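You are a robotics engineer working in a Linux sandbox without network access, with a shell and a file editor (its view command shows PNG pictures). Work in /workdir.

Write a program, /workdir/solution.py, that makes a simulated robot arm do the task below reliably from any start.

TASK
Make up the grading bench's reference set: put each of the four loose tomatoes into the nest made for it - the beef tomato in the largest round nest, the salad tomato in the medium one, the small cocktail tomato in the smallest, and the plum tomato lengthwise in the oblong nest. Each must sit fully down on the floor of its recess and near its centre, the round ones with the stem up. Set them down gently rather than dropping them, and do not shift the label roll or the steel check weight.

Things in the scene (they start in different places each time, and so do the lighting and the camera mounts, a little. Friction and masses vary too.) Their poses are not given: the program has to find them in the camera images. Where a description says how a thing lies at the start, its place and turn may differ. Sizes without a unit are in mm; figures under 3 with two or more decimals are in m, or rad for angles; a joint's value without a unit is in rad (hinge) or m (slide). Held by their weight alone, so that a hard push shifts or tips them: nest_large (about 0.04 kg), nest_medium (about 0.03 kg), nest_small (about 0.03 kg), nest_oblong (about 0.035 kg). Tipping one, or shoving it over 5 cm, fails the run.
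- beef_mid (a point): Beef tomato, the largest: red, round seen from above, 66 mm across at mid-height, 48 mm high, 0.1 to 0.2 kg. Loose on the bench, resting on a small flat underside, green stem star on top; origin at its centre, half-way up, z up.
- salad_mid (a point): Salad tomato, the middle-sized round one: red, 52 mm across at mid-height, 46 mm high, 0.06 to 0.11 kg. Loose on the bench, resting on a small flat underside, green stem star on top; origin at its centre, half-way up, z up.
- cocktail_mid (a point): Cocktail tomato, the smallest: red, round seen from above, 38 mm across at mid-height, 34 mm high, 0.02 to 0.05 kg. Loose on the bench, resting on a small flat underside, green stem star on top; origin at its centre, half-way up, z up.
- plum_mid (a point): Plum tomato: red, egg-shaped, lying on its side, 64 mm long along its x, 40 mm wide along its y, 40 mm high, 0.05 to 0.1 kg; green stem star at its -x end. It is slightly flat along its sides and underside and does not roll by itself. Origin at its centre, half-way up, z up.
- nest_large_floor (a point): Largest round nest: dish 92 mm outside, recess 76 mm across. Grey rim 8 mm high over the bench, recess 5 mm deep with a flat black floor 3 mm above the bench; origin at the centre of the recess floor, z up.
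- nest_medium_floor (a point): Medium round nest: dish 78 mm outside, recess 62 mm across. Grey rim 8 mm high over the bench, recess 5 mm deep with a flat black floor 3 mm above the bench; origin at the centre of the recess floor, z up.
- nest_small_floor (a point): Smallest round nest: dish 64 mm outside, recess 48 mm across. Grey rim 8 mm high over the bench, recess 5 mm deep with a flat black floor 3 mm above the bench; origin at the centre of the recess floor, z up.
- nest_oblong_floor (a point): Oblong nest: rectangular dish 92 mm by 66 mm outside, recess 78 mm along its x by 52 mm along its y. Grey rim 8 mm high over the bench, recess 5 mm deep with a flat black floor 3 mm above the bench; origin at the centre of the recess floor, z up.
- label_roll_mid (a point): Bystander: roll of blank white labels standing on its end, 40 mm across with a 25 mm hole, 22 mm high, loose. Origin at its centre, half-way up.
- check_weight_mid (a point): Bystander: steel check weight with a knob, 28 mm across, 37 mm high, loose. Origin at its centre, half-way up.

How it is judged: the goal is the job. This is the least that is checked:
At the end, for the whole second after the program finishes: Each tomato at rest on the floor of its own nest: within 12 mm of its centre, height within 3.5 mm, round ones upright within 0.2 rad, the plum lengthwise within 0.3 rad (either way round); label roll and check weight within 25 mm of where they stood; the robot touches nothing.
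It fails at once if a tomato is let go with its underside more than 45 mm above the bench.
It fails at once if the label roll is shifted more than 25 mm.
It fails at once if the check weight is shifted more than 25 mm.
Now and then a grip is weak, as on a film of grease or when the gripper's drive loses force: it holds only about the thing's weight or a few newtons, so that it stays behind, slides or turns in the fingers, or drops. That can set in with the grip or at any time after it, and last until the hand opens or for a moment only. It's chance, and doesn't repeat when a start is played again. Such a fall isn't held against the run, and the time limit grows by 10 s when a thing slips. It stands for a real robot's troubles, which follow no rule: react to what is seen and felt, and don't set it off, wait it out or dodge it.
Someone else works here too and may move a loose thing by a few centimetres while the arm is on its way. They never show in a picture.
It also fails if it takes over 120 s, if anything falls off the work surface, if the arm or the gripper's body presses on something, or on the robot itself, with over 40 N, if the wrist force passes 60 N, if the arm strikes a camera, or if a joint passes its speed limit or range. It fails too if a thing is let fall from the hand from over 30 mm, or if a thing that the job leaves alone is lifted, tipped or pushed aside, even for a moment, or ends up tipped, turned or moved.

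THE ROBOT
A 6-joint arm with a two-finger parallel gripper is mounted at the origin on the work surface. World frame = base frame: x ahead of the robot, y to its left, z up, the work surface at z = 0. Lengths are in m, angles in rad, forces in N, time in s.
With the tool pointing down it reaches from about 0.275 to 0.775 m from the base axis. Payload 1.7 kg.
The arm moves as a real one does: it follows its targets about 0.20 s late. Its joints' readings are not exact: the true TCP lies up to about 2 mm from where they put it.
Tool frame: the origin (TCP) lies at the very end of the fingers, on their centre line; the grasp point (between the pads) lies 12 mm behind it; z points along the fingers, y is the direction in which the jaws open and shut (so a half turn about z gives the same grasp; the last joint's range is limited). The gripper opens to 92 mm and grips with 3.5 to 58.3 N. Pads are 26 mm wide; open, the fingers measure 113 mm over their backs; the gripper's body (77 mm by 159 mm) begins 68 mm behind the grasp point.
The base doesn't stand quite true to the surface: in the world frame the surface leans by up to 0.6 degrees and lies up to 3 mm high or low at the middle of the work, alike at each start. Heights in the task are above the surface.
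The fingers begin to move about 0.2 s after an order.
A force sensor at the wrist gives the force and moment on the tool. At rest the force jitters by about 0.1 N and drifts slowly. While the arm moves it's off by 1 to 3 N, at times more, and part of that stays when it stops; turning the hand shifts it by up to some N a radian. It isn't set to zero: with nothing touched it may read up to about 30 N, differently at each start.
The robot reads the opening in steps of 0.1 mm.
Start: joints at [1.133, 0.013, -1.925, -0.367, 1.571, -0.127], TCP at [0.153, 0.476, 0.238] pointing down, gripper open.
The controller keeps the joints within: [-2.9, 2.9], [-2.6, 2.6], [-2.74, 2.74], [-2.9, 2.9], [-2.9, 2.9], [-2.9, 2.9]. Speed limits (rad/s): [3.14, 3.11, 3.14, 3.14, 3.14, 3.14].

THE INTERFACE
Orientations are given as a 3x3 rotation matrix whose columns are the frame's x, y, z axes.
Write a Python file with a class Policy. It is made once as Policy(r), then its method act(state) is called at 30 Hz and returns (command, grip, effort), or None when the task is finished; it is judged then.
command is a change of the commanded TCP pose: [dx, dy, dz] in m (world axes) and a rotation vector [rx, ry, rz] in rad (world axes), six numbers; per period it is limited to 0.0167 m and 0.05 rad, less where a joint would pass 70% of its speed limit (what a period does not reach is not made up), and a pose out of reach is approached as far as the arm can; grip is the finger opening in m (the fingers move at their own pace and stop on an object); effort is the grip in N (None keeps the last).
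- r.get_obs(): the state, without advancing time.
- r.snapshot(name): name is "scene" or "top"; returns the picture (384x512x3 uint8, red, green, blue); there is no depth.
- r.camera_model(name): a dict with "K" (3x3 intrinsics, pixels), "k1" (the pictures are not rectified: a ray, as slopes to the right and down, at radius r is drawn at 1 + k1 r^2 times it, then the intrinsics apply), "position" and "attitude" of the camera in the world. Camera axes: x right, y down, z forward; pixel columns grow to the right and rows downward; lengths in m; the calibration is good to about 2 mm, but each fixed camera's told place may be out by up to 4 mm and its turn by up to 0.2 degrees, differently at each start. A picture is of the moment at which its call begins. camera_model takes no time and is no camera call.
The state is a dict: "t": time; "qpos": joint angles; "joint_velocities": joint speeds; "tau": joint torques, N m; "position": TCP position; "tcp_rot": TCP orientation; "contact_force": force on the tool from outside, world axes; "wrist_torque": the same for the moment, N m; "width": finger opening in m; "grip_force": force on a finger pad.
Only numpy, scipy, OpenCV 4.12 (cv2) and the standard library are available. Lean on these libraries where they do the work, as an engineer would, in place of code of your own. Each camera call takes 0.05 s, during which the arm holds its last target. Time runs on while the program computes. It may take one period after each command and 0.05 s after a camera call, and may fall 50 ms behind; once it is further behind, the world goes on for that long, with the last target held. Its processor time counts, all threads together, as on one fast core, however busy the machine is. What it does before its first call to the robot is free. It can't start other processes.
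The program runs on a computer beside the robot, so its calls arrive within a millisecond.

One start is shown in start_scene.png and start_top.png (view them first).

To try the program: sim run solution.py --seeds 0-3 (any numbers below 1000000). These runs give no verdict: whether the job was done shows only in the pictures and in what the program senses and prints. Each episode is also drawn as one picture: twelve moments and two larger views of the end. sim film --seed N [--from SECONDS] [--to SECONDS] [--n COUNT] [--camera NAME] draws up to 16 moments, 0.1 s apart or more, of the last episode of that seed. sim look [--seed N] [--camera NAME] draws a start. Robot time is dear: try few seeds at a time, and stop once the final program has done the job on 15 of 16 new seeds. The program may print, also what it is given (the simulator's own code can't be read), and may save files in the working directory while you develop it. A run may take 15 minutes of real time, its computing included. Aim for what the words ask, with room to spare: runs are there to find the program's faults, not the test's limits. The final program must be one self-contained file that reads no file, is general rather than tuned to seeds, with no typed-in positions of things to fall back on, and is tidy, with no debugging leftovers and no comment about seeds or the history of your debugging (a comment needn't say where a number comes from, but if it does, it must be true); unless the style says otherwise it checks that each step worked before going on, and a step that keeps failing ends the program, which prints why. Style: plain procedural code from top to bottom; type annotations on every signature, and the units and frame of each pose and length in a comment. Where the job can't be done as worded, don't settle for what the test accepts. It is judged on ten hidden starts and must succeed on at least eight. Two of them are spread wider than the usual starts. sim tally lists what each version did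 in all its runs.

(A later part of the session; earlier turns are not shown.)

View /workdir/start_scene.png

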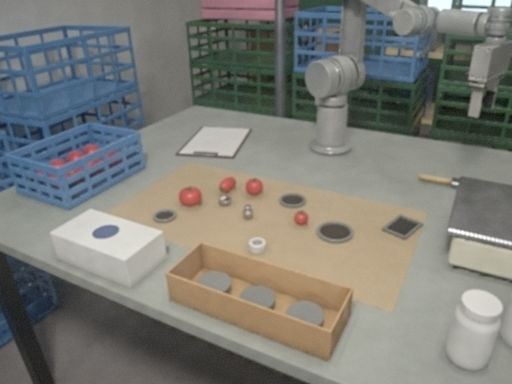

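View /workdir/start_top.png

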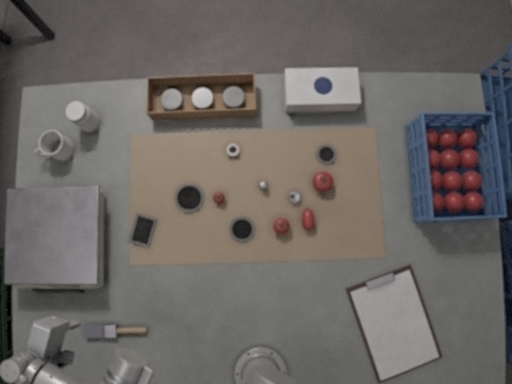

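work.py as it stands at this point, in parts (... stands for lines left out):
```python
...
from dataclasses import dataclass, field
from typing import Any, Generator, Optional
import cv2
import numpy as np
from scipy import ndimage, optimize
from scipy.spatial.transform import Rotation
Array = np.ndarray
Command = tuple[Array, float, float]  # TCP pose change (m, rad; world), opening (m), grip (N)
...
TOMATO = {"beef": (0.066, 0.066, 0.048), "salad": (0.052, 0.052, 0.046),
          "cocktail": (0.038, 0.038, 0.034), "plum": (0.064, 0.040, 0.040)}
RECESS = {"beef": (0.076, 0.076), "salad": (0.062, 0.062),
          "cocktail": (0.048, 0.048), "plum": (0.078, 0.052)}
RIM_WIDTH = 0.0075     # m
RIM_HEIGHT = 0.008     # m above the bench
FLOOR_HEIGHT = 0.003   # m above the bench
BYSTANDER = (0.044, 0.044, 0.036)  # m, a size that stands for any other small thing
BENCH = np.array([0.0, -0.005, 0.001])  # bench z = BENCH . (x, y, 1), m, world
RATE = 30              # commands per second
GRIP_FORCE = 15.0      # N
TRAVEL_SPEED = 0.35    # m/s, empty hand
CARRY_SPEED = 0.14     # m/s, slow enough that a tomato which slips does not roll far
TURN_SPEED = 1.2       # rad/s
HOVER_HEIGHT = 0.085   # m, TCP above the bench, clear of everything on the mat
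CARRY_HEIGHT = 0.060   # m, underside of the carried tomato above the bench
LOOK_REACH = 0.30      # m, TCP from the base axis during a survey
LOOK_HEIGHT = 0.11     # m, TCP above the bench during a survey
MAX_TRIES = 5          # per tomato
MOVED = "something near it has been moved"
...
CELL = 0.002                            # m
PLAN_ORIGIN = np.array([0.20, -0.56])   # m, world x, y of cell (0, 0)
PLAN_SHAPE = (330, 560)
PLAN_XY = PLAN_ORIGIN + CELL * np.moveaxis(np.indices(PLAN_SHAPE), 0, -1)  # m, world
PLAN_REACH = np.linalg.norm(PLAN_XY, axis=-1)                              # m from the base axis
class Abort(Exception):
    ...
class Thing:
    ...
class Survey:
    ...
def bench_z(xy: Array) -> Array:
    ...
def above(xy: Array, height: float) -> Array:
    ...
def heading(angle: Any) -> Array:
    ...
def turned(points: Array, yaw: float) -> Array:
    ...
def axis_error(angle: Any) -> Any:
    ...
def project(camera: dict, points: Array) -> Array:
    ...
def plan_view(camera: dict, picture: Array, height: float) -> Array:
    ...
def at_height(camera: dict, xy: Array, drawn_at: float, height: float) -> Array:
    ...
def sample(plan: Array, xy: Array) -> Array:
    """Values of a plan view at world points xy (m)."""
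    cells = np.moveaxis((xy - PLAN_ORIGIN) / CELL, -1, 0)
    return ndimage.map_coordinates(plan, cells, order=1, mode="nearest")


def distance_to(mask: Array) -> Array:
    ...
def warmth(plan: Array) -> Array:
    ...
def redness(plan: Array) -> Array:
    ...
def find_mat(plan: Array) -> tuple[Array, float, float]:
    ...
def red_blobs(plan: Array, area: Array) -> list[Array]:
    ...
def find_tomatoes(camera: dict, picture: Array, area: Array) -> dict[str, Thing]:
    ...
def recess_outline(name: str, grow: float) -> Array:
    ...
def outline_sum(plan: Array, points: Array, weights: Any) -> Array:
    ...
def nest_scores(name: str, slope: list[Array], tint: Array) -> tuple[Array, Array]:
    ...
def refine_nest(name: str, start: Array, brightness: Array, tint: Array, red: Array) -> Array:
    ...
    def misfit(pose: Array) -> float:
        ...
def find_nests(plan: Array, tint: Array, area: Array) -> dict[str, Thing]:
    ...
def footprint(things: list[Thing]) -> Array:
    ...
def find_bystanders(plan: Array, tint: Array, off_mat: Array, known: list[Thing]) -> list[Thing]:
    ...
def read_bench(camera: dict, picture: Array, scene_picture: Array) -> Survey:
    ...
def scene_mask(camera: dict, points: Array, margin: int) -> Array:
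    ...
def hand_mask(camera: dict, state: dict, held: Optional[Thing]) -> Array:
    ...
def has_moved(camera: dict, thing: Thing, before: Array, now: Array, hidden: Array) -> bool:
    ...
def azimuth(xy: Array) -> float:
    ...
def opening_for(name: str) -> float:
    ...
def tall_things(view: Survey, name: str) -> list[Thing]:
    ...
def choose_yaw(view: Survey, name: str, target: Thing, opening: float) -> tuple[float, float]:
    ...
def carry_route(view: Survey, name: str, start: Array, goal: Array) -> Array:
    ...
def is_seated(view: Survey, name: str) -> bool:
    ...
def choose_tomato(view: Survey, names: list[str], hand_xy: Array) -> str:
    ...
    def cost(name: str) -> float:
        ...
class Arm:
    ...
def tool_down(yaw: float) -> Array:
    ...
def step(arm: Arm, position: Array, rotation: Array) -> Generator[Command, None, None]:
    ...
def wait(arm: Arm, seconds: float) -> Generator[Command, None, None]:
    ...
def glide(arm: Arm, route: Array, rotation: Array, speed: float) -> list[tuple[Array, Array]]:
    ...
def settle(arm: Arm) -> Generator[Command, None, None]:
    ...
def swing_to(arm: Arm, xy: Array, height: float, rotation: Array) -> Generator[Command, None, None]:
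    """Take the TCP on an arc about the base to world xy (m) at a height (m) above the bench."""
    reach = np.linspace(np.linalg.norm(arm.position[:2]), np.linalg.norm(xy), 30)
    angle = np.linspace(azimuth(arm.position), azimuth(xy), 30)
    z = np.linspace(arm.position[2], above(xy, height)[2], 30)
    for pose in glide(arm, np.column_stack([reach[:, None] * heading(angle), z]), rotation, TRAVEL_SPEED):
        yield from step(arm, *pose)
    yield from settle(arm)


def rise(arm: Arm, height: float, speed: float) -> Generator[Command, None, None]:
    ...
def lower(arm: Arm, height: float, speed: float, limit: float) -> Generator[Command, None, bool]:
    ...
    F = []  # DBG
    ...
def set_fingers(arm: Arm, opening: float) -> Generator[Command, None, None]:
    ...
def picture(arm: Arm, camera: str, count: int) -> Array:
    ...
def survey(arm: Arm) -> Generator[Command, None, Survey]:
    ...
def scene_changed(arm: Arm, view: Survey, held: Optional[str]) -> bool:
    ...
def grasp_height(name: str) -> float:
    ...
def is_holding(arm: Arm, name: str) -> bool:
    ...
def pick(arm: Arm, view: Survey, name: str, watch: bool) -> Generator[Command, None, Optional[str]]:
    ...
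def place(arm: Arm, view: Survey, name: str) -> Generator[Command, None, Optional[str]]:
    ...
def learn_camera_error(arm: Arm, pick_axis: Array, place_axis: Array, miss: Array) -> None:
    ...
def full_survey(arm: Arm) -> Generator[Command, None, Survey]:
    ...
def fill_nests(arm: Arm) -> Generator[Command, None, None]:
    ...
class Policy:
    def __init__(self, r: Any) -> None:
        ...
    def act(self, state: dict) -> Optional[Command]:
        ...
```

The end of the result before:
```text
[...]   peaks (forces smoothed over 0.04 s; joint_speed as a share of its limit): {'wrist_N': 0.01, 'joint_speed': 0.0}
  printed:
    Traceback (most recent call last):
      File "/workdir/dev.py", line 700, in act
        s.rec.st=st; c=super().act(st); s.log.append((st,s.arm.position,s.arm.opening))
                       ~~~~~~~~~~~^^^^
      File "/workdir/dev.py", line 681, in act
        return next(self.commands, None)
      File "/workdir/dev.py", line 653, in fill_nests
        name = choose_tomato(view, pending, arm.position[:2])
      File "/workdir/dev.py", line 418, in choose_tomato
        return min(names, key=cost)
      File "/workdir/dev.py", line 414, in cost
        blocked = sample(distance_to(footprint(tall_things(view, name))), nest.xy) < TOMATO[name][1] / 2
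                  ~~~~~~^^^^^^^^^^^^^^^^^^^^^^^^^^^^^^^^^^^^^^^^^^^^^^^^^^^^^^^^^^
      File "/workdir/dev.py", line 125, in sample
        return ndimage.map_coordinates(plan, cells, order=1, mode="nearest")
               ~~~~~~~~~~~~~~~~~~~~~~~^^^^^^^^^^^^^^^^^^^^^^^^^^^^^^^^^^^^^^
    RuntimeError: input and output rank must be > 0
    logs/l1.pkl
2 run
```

```bash
cd /workdir; python3 - <<'E'
s=open('work.py').read()
s=s.replace("cells = np.moveaxis((xy - PLAN_ORIGIN) / CELL, -1, 0)\n    return ndimage.map_coordinates(plan, cells, order=1, mode=\"nearest\")","cells = (xy.reshape(-1, 2) - PLAN_ORIGIN) / CELL\n    return ndimage.map_coordinates(plan, cells.T, order=1, mode=\"nearest\").reshape(xy.shape[:-1])")
s=s.replace("z = np.linspace(arm.position[2], above(xy, height)[2], 30)","z = arm.position[2] + (above(xy, height)[2] - arm.position[2]) * np.linspace(0, 1, 30) ** 3  # sinks late")
open('work.py','w').write(s)
E
cat work.py tail.py > dev.py; sim run dev.py --seeds 0
```

```text
seed 0: ran (17.86 s, 0.86 s of it while the program computed)
  peaks (forces smoothed over 0.04 s; joint_speed as a share of its limit): {'wrist_N': 8.6, 'joint_speed': 0.43}
  printed:
    logs/l2.pkl
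      pick plum t=0.0 [0.392 0.297] yaw -0.39 room 0.090
       resync [-0.0004 -0.001  -0.0023] 0.0043042659049164775
       mv 0.044 0.90 0.90 0.0
       mv 0.064 0.94 0.94 0.0
       no touch v=0.06 Fmax 0.5
       width 0.0406 grip 14.7
      place plum t=7.3 [0.531 0.167] yaw -0.11 room 0.051
       mv 0.044 0.99 0.99 0.0
       mv 0.044 0.73 0.73 0.0
       mv 0.091 0.96 0.96 0.0
       mv 0.093 0.95 0.95 0.0
       no touch v=0.06 Fmax 0.5
       touch v=0.008 h=0.0116 goal 0.0100 F=3.8 prev 0.2 at [0.531 0.167]
       release width 0.0406 grip 14.7
       resync [-0.0035 -0.0004 -0.0004] 0.007759034879204494
       resync [-0.003  -0.0007 -0.0031] 0.0017822162921786134
       resync [-0.0029 -0.001  -0.003 ] 0.0017333535764766815
       resync [-0.0027 -0.001  -0.0017] 0.004828652645324477
    Stopped: the arm cannot reach [0.286 0.09  0.111]
seed 0 drawn, picture: /workdir/pics/film_20_0.png
1 run
```

```bash
cd /workdir; python3 - <<'E'
import pickle,numpy as np
np.set_printoptions(linewidth=200,suppress=True,precision=3)
L,P,C=pickle.load(open('logs/l2.pkl','rb'))
for st,p,o in L[::4]: print(round(st['t'],2),p,((st['position']-p)*1000).round(1),st['qpos'][1:4],round(abs(st['joint_velocities']).max(),3),st['contact_force'].round(1),round(st['width'],4),round(st['grip_force'],1))
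E
```

View /workdir/pics/film_20_0.png

```text
0.0 [0.153 0.476 0.238] [-0.7  0.2  0. ] [ 0.013 -1.926 -0.367] 0.002 [ 2.6  5.  -8.4] 0.0919 0.0
1.29 [0.163 0.472 0.238] [-10.1   3.6  -0. ] [ 0.013 -1.926 -0.367] 0.049 [ 2.6  4.9 -8.4] 0.0919 0.0
1.43 [0.183 0.464 0.238] [-25.7  10.2   0.2] [ 0.013 -1.926 -0.367] 0.195 [ 2.3  5.2 -9.2] 0.0829 0.0
1.56 [0.212 0.451 0.237] [-40.3  18.6   2.1] [ 0.012 -1.926 -0.367] 0.387 [ 2.   5.6 -8.2] 0.0672 0.0
1.69 [0.242 0.434 0.233] [-47.   25.    5.3] [ 0.01  -1.929 -0.368] 0.555 [ 3.2  4.7 -8.8] 0.066 0.0
1.82 [0.27  0.416 0.225] [-47.   29.2  10.6] [ 0.01  -1.937 -0.377] 0.626 [ 4.1  4.9 -8.2] 0.066 0.0
1.96 [0.296 0.397 0.214] [-44.2  31.9  19. ] [ 0.01  -1.951 -0.395] 0.661 [ 5.4  3.4 -8.3] 0.066 0.0
2.09 [0.319 0.378 0.198] [-39.9  33.5  27.6] [ 0.017 -1.972 -0.427] 0.684 [ 5.3  3.8 -8.2] 0.066 0.0
2.23 [0.34  0.359 0.178] [-35.2  33.6  34.2] [ 0.035 -2.    -0.473] 0.715 [ 5.1  2.8 -7.8] 0.066 0.0
2.36 [0.357 0.341 0.155] [-30.2  32.8  40. ] [ 0.062 -2.034 -0.534] 0.748 [ 5.6  2.7 -8.5] 0.066 0.0
2.49 [0.372 0.323 0.129] [-25.6  31.5  44.6] [ 0.101 -2.071 -0.61 ] 0.784 [ 5.4  1.8 -8.7] 0.066 0.0
2.62 [0.383 0.309 0.106] [-20.   28.   44.6] [ 0.152 -2.106 -0.696] 0.808 [ 6.6  0.6 -8.3] 0.066 0.0
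2.76 [0.39 0.3  0.09] [-12.9  20.2  34.9] [ 0.212 -2.137 -0.785] 0.706 [ 7.4  1.2 -9.5] 0.066 0.0
2.89 [0.392 0.297 0.085] [-6.5 11.2 20.4] [ 0.266 -2.157 -0.856] 0.49 [ 6.5 -1.1 -8.4] 0.066 0.0
3.02 [0.392 0.297 0.085] [-1.8  4.1  8.3] [ 0.3   -2.167 -0.898] 0.233 [ 6.3 -1.3 -8.2] 0.066 0.0
3.16 [0.392 0.297 0.085] [-0.   1.7  3.9] [ 0.313 -2.171 -0.916] 0.075 [ 6.1 -0.8 -8.8] 0.066 0.0
3.29 [0.392 0.297 0.085] [0.4 1.1 2.5] [ 0.317 -2.172 -0.922] 0.023 [ 6.1 -0.6 -8.4] 0.066 0.0
3.42 [0.392 0.298 0.085] [0.1 0.3 0.6] [ 0.319 -2.173 -0.924] 0.014 [ 6.  -0.7 -8.3] 0.066 0.0
3.56 [0.392 0.297 0.085] [0.1 0.2 0.4] [ 0.321 -2.174 -0.925] 0.02 [ 6.1 -0.7 -8.4] 0.066 0.0
3.69 [0.392 0.297 0.085] [-0.1 -0.5 -1. ] [ 0.324 -2.175 -0.926] 0.016 [ 6.1 -0.7 -8.5] 0.066 0.0
3.83 [0.392 0.297 0.085] [-0.2 -0.8 -1.6] [ 0.325 -2.175 -0.927] 0.003 [ 6.  -0.7 -8.5] 0.066 0.0
4.06 [0.392 0.297 0.081] [-0.2 -0.8  1.6] [ 0.326 -2.175 -0.928] 0.01 [ 6.1 -0.6 -8.3] 0.066 0.0
4.19 [0.392 0.297 0.074] [ 0.1 -0.7  7.9] [ 0.33  -2.176 -0.934] 0.095 [ 6.2 -0.8 -8.2] 0.066 0.0
4.33 [0.392 0.297 0.066] [ 0.1 -0.7 10.5] [ 0.347 -2.179 -0.953] 0.173 [ 5.9 -0.6 -8.4] 0.066 0.0
4.46 [0.392 0.297 0.058] [-0.4 -0.9 10.6] [ 0.37  -2.182 -0.979] 0.203 [ 6.5 -0.5 -8.6] 0.066 0.0
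4.59 [0.392 0.297 0.05 ] [-0.4 -0.9 10.7] [ 0.396 -2.185 -1.006] 0.21 [ 6.4 -0.6 -8.7] 0.066 0.0
4.72 [0.392 0.297 0.042] [-0.3 -0.8 10.9] [ 0.421 -2.187 -1.034] 0.214 [ 6.3 -0.6 -8.3] 0.066 0.0
4.86 [0.392 0.297 0.034] [-0.3 -0.8 11. ] [ 0.448 -2.188 -1.062] 0.208 [ 6.3 -1.  -8.5] 0.066 0.0
4.99 [0.392 0.297 0.026] [-0.3 -0.7 11.1] [ 0.475 -2.189 -1.09 ] 0.207 [ 6.6 -0.7 -8.3] 0.066 0.0
5.12 [0.392 0.297 0.018] [-0.3 -0.8 11. ] [ 0.502 -2.189 -1.117] 0.207 [ 5.5 -0.8 -8.7] 0.066 0.0
5.26 [0.392 0.297 0.011] [-0.7 -1.   9.8] [ 0.53  -2.189 -1.144] 0.207 [ 6.3 -1.  -8.2] 0.066 0.0
5.39 [0.392 0.297 0.01 ] [-1.5 -1.5  3.7] [ 0.556 -2.189 -1.169] 0.176 [ 6.  -0.3 -8.8] 0.066 0.0
5.53 [0.392 0.297 0.01 ] [-1.7 -1.6 -1.1] [ 0.573 -2.188 -1.183] 0.067 [ 6.1 -0.9 -8.5] 0.066 0.0
5.66 [0.392 0.297 0.01 ] [-0.7 -1.  -1.5] [ 0.577 -2.186 -1.188] 0.021 [ 6.3 -0.6 -8.4] 0.066 0.0
5.79 [0.392 0.297 0.01 ] [-0.3 -0.8 -1.4] [ 0.578 -2.185 -1.19 ] 0.009 [ 6.3 -0.8 -8.3] 0.066 0.0
5.92 [0.392 0.297 0.01 ] [-0.3 -0.8 -1.6] [ 0.579 -2.185 -1.19 ] 0.003 [ 6.3 -0.7 -8.4] 0.0629 0.0
6.06 [0.392 0.297 0.01 ] [-0.3 -0.8 -1.7] [ 0.579 -2.185 -1.191] 0.004 [ 6.2 -0.5 -8.5] 0.0406 14.7
6.19 [0.392 0.297 0.01 ] [-0.2 -0.8 -2.1] [ 0.579 -2.185 -1.191] 0.004 [ 5.9 -0.6 -7.9] 0.0406 14.7
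6.33 [0.392 0.297 0.016] [-0.2 -0.8 -8.2] [ 0.579 -2.185 -1.191] 0.003 [ 6.  -0.7 -7.8] 0.0406 14.7
6.46 [0.392 0.297 0.026] [ -0.9  -1.2 -17.8] [ 0.573 -2.185 -1.181] 0.177 [  6.   -0.8 -10.2] 0.0406 14.7
6.59 [0.392 0.297 0.037] [  0.3  -0.5 -18.9] [ 0.543 -2.185 -1.154] 0.281 [ 6.  -0.8 -9.8] 0.0406 14.7
6.72 [0.392 0.297 0.047] [  0.8  -0.3 -18. ] [ 0.505 -2.187 -1.121] 0.276 [ 6.5 -0.7 -9.1] 0.0406 14.7
6.86 [0.392 0.297 0.058] [  0.3  -0.5 -18.3] [ 0.469 -2.188 -1.085] 0.273 [ 6.3 -0.7 -9. ] 0.0406 14.7
6.99 [0.392 0.297 0.067] [ -0.3  -0.8 -17.6] [ 0.434 -2.188 -1.048] 0.277 [ 6.3 -0.7 -9.2] 0.0406 14.7
7.12 [0.392 0.297 0.07 ] [ -1.1  -1.3 -11. ] [ 0.401 -2.188 -1.014] 0.221 [ 5.8 -0.5 -8.8] 0.0406 14.7
7.26 [0.393 0.297 0.07 ] [-1.1 -0.6 -4.4] [ 0.381 -2.185 -0.993] 0.091 [ 6.2 -0.4 -9.3] 0.0406 14.7
7.39 [0.399 0.29  0.07 ] [-7.4  5.9 -2.8] [ 0.376 -2.184 -0.985] 0.035 [ 5.9 -0.5 -9.1] 0.0406 14.7
7.53 [0.411 0.277 0.07 ] [-15.9  16.   -2.4] [ 0.375 -2.181 -0.982] 0.243 [ 6.   0.1 -9.5] 0.0406 14.7
7.66 [0.422 0.262 0.07 ] [-17.8  21.6  -0.8] [ 0.375 -2.174 -0.979] 0.388 [ 5.8 -0.5 -9.4] 0.0406 14.7
7.79 [0.433 0.247 0.07 ] [-17.3  23.9   0.6] [ 0.376 -2.168 -0.976] 0.45 [ 6.3  0.1 -9. ] 0.0406 14.7
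7.92 [0.444 0.232 0.07 ] [-17.3  24.5   0.7] [ 0.379 -2.163 -0.974] 0.468 [ 6.   0.6 -8.7] 0.0406 14.7
8.06 [0.455 0.217 0.07 ] [-17.9  24.2   0.6] [ 0.383 -2.155 -0.97 ] 0.471 [ 6.2  0.2 -9.7] 0.0406 14.7
8.19 [0.468 0.203 0.07 ] [-19.1  23.3   0.7] [ 0.389 -2.145 -0.966] 0.465 [ 6.1  0.5 -9.1] 0.0406 14.7
8.32 [0.482 0.191 0.07 ] [-21.   21.5   0.7] [ 0.399 -2.129 -0.959] 0.454 [ 6.3 -1.  -8.8] 0.0406 14.7
8.46 [0.497 0.18  0.07 ] [-23.4  18.8   0.8] [ 0.412 -2.105 -0.949] 0.433 [ 5.8  0.2 -9. ] 0.0406 14.7
8.59 [0.513 0.172 0.07 ] [-25.9  15.1   0.9] [ 0.431 -2.073 -0.936] 0.401 [ 6.2  0.1 -9.8] 0.0406 14.7
8.72 [0.527 0.168 0.07 ] [-24.    9.9   1. ] [ 0.455 -2.03  -0.918] 0.361 [ 6.9  0.4 -8.8] 0.0406 14.7
8.86 [0.531 0.167 0.07 ] [-12.5   4.    1.1] [ 0.482 -1.984 -0.898] 0.314 [ 6.2  0.4 -9.9] 0.0406 14.7
8.99 [0.531 0.167 0.07 ] [-3.5  0.7  0.3] [ 0.501 -1.954 -0.886] 0.124 [ 6.5  0.1 -8.8] 0.0406 14.7
9.12 [0.531 0.167 0.07 ] [-1.6 -0.3 -1.2] [ 0.508 -1.946 -0.882] 0.033 [ 6.3  0.6 -9.2] 0.0406 14.7
9.36 [0.531 0.167 0.068] [-0.6 -0.6  0.4] [ 0.51  -1.942 -0.88 ] 0.01 [ 6.3  0.8 -9.2] 0.0406 14.7
9.49 [0.531 0.167 0.061] [-0.8 -0.7  5.9] [ 0.513 -1.942 -0.88 ] 0.047 [ 6.1  0.6 -9.1] 0.0406 14.7
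9.62 [0.531 0.167 0.054] [-0.1 -0.7  9.9] [ 0.525 -1.941 -0.893] 0.141 [ 6.9  0.6 -8.8] 0.0406 14.7
9.76 [0.531 0.167 0.046] [ 0.7 -0.6 11.2] [ 0.543 -1.941 -0.914] 0.162 [ 6.6  0.5 -9.1] 0.0406 14.7
9.89 [0.531 0.167 0.038] [ 0.5 -0.6 11.1] [ 0.564 -1.943 -0.936] 0.166 [ 5.8  0.5 -9.3] 0.0406 14.7
10.03 [0.531 0.167 0.031] [-0.  -0.7 10.8] [ 0.585 -1.946 -0.958] 0.164 [  6.1   1.2 -10. ] 0.0406 14.7
10.16 [0.531 0.167 0.023] [-0.1 -0.8 10.9] [ 0.606 -1.946 -0.98 ] 0.164 [ 6.2  1.1 -9.5] 0.0406 14.7
10.29 [0.531 0.167 0.018] [-0.3 -0.8  7.6] [ 0.628 -1.946 -1.001] 0.16 [ 6.4  0.4 -9.1] 0.0406 14.7
10.43 [0.531 0.167 0.018] [-0.9 -0.9  1.2] [ 0.646 -1.946 -1.018] 0.1 [ 6.5  0.7 -9.4] 0.0406 14.7
10.56 [0.531 0.167 0.018] [-1.  -0.9 -1.5] [ 0.654 -1.946 -1.025] 0.031 [ 6.2  0.8 -9.3] 0.0406 14.7
10.69 [0.531 0.167 0.018] [-0.8 -0.9 -1.5] [ 0.655 -1.946 -1.027] 0.01 [ 6.4  0.7 -9.1] 0.0406 14.7
10.82 [0.531 0.167 0.017] [-0.7 -0.9 -0.8] [ 0.656 -1.946 -1.028] 0.009 [ 6.3  0.5 -9.2] 0.0406 14.7
10.96 [0.531 0.167 0.016] [-0.8 -0.9 -0.5] [ 0.657 -1.946 -1.03 ] 0.018 [ 6.5  0.7 -9.3] 0.0406 14.7
11.09 [0.531 0.167 0.015] [-0.8 -0.9 -0.5] [ 0.66  -1.946 -1.032] 0.022 [ 6.3  0.6 -9.3] 0.0406 14.7
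11.22 [0.531 0.167 0.014] [-0.5 -0.8 -0.3] [ 0.663 -1.945 -1.035] 0.022 [ 6.3  0.7 -9.3] 0.0406 14.7
11.36 [0.531 0.167 0.013] [-0.4 -0.8 -0.2] [ 0.666 -1.944 -1.038] 0.023 [ 6.   0.6 -9.4] 0.0406 14.7
11.49 [0.531 0.167 0.012] [-0.3 -0.8 -0.1] [ 0.669 -1.944 -1.041] 0.023 [ 6.1  0.7 -9.6] 0.0406 14.7
11.62 [0.531 0.167 0.013] [ 0.4 -0.7 -0.8] [ 0.672 -1.943 -1.044] 0.013 [ 5.2  0.5 -4.2] 0.0406 14.7
11.76 [0.531 0.167 0.012] [ 0.6 -0.6 -0. ] [ 0.672 -1.943 -1.045] 0.017 [ 4.8  0.4 -2. ] 0.0406 14.7
11.89 [0.531 0.167 0.012] [ 1.  -0.6 -0. ] [ 0.673 -1.942 -1.047] 0.007 [ 4.7  0.3 -0.4] 0.0406 14.7
12.03 [0.531 0.167 0.012] [ 1.  -0.5 -0.3] [ 0.674 -1.942 -1.047] 0.007 [ 6.3  0.5 -8.8] 0.0435 0.0
12.16 [0.531 0.167 0.012] [ 0.6 -0.6 -1.3] [ 0.676 -1.942 -1.047] 0.006 [ 6.4  0.8 -8.5] 0.0551 0.0
12.29 [0.531 0.167 0.012] [ 0.6 -0.6 -1.9] [ 0.676 -1.942 -1.047] 0.004 [ 6.3  0.6 -8.4] 0.0559 0.0
12.43 [0.531 0.167 0.021] [  0.4  -0.7 -10.7] [ 0.676 -1.942 -1.046] 0.038 [ 6.4  0.9 -8.4] 0.056 0.0
12.56 [0.531 0.167 0.039] [ -1.6  -1.1 -27.3] [ 0.667 -1.944 -1.032] 0.18 [ 6.3  1.2 -9.2] 0.056 0.0
12.69 [0.531 0.167 0.058] [ -1.2  -1.  -33.4] [ 0.629 -1.946 -0.997] 0.371 [ 6.   0.4 -8.8] 0.056 0.0
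12.82 [0.531 0.167 0.076] [ -0.5  -0.8 -32.3] [ 0.578 -1.946 -0.949] 0.394 [ 6.3  0.6 -8.5] 0.056 0.0
12.96 [0.531 0.167 0.085] [ -1.6  -1.  -23.4] [ 0.528 -1.945 -0.897] 0.355 [ 6.4  0.4 -7.9] 0.056 0.0
13.09 [0.526 0.165 0.085] [ 4.4  0.8 -9.9] [ 0.492 -1.94  -0.859] 0.198 [ 6.6  0.9 -8.1] 0.056 0.0
13.22 [0.506 0.159 0.085] [23.6  6.6 -2.9] [ 0.473 -1.943 -0.847] 0.153 [ 7.1  0.7 -7.7] 0.056 0.0
13.36 [0.472 0.148 0.086] [44.3 13.1 -3.5] [ 0.442 -1.99  -0.857] 0.552 [ 7.5  0.8 -8.7] 0.056 0.0
13.49 [0.429 0.135 0.087] [62.  18.6 -4.9] [ 0.381 -2.088 -0.891] 0.906 [ 6.2  1.5 -8.7] 0.056 0.0
13.62 [0.386 0.121 0.09 ] [68.1 20.4 -7.3] [ 0.288 -2.224 -0.933] 1.092 [ 5.7  1.4 -9.3] 0.056 0.0
13.76 [0.344 0.108 0.097] [ 69.   20.7 -10.8] [ 0.171 -2.371 -0.962] 1.097 [ 6.3  1.4 -8.4] 0.056 0.0
13.89 [0.31  0.097 0.104] [ 60.6  17.9 -12.3] [ 0.025 -2.513 -0.96 ] 1.236 [ 5.9  1.3 -8.6] 0.056 0.0
14.03 [0.291 0.091 0.109] [ 41.1  12.  -10.5] [-0.151 -2.632 -0.903] 1.338 [ 4.6  1.5 -8.3] 0.056 0.0
14.16 [0.286 0.09  0.111] [20.3  5.6 -5. ] [-0.313 -2.706 -0.819] 1.019 [ 5.1  2.8 -8.3] 0.056 0.0
14.29 [0.286 0.09  0.111] [9.7 2.1 0.9] [-0.408 -2.732 -0.755] 0.412 [ 5.7  2.5 -8. ] 0.056 0.0
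14.43 [0.286 0.09  0.111] [5.8 0.9 1.8] [-0.437 -2.738 -0.731] 0.101 [ 5.8  2.3 -8.5] 0.056 0.0
14.56 [0.286 0.09  0.111] [3.8 0.5 0.6] [-0.441 -2.74  -0.723] 0.033 [ 5.9  2.3 -8.5] 0.056 0.0
14.69 [0.288 0.09  0.111] [1.1 0.1 0.2] [-0.444 -2.741 -0.721] 0.019 [ 5.9  2.4 -8.6] 0.056 0.0
14.82 [0.286 0.09  0.111] [2.9 0.3 1. ] [-0.447 -2.741 -0.718] 0.043 [ 5.9  2.5 -8.5] 0.056 0.0
14.96 [0.286 0.09  0.111] [3.1 0.3 2.1] [-0.455 -2.742 -0.713] 0.059 [ 5.8  2.4 -8.4] 0.056 0.0
15.09 [0.286 0.09  0.111] [3.1 0.6 3. ] [-0.46  -2.742 -0.71 ] 0.019 [ 5.8  2.6 -8.3] 0.056 0.0
15.22 [0.289 0.09  0.113] [0.6 0.2 0.6] [-0.461 -2.742 -0.709] 0.004 [ 5.8  2.5 -8.3] 0.056 0.0
15.36 [0.287 0.09  0.111] [2.2 0.7 2.3] [-0.461 -2.742 -0.708] 0.003 [ 5.9  2.3 -8.4] 0.056 0.0
15.49 [0.286 0.09  0.111] [2.9 0.9 3. ] [-0.461 -2.742 -0.708] 0.002 [ 5.8  2.4 -8.4] 0.056 0.0
15.62 [0.286 0.09  0.111] [2.9 1.  3. ] [-0.461 -2.742 -0.708] 0.003 [ 6.   2.5 -8.4] 0.056 0.0
15.76 [0.289 0.091 0.113] [0.2 0.1 0.2] [-0.461 -2.742 -0.708] 0.003 [ 6.   2.4 -8.4] 0.056 0.0
15.89 [0.287 0.09  0.112] [1.8 0.7 1.7] [-0.46  -2.742 -0.708] 0.014 [ 6.   2.4 -8.4] 0.056 0.0
16.02 [0.286 0.09  0.111] [2.5 1.  2.2] [-0.458 -2.742 -0.709] 0.023 [ 6.   2.4 -8.4] 0.056 0.0
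16.16 [0.286 0.09  0.111] [2.6 1.  1.8] [-0.455 -2.742 -0.711] 0.011 [ 5.9  2.6 -8.5] 0.056 0.0
16.29 [0.286 0.09  0.111] [2.6 1.  1.7] [-0.454 -2.742 -0.712] 0.005 [ 5.9  2.5 -8.4] 0.056 0.0
16.43 [0.287 0.09  0.111] [1.5 0.6 1. ] [-0.454 -2.742 -0.712] 0.002 [ 5.8  2.6 -8.4] 0.056 0.0
16.56 [0.286 0.09  0.111] [2.7 1.  1.7] [-0.454 -2.742 -0.712] 0.007 [ 5.8  2.5 -8.4] 0.056 0.0
```

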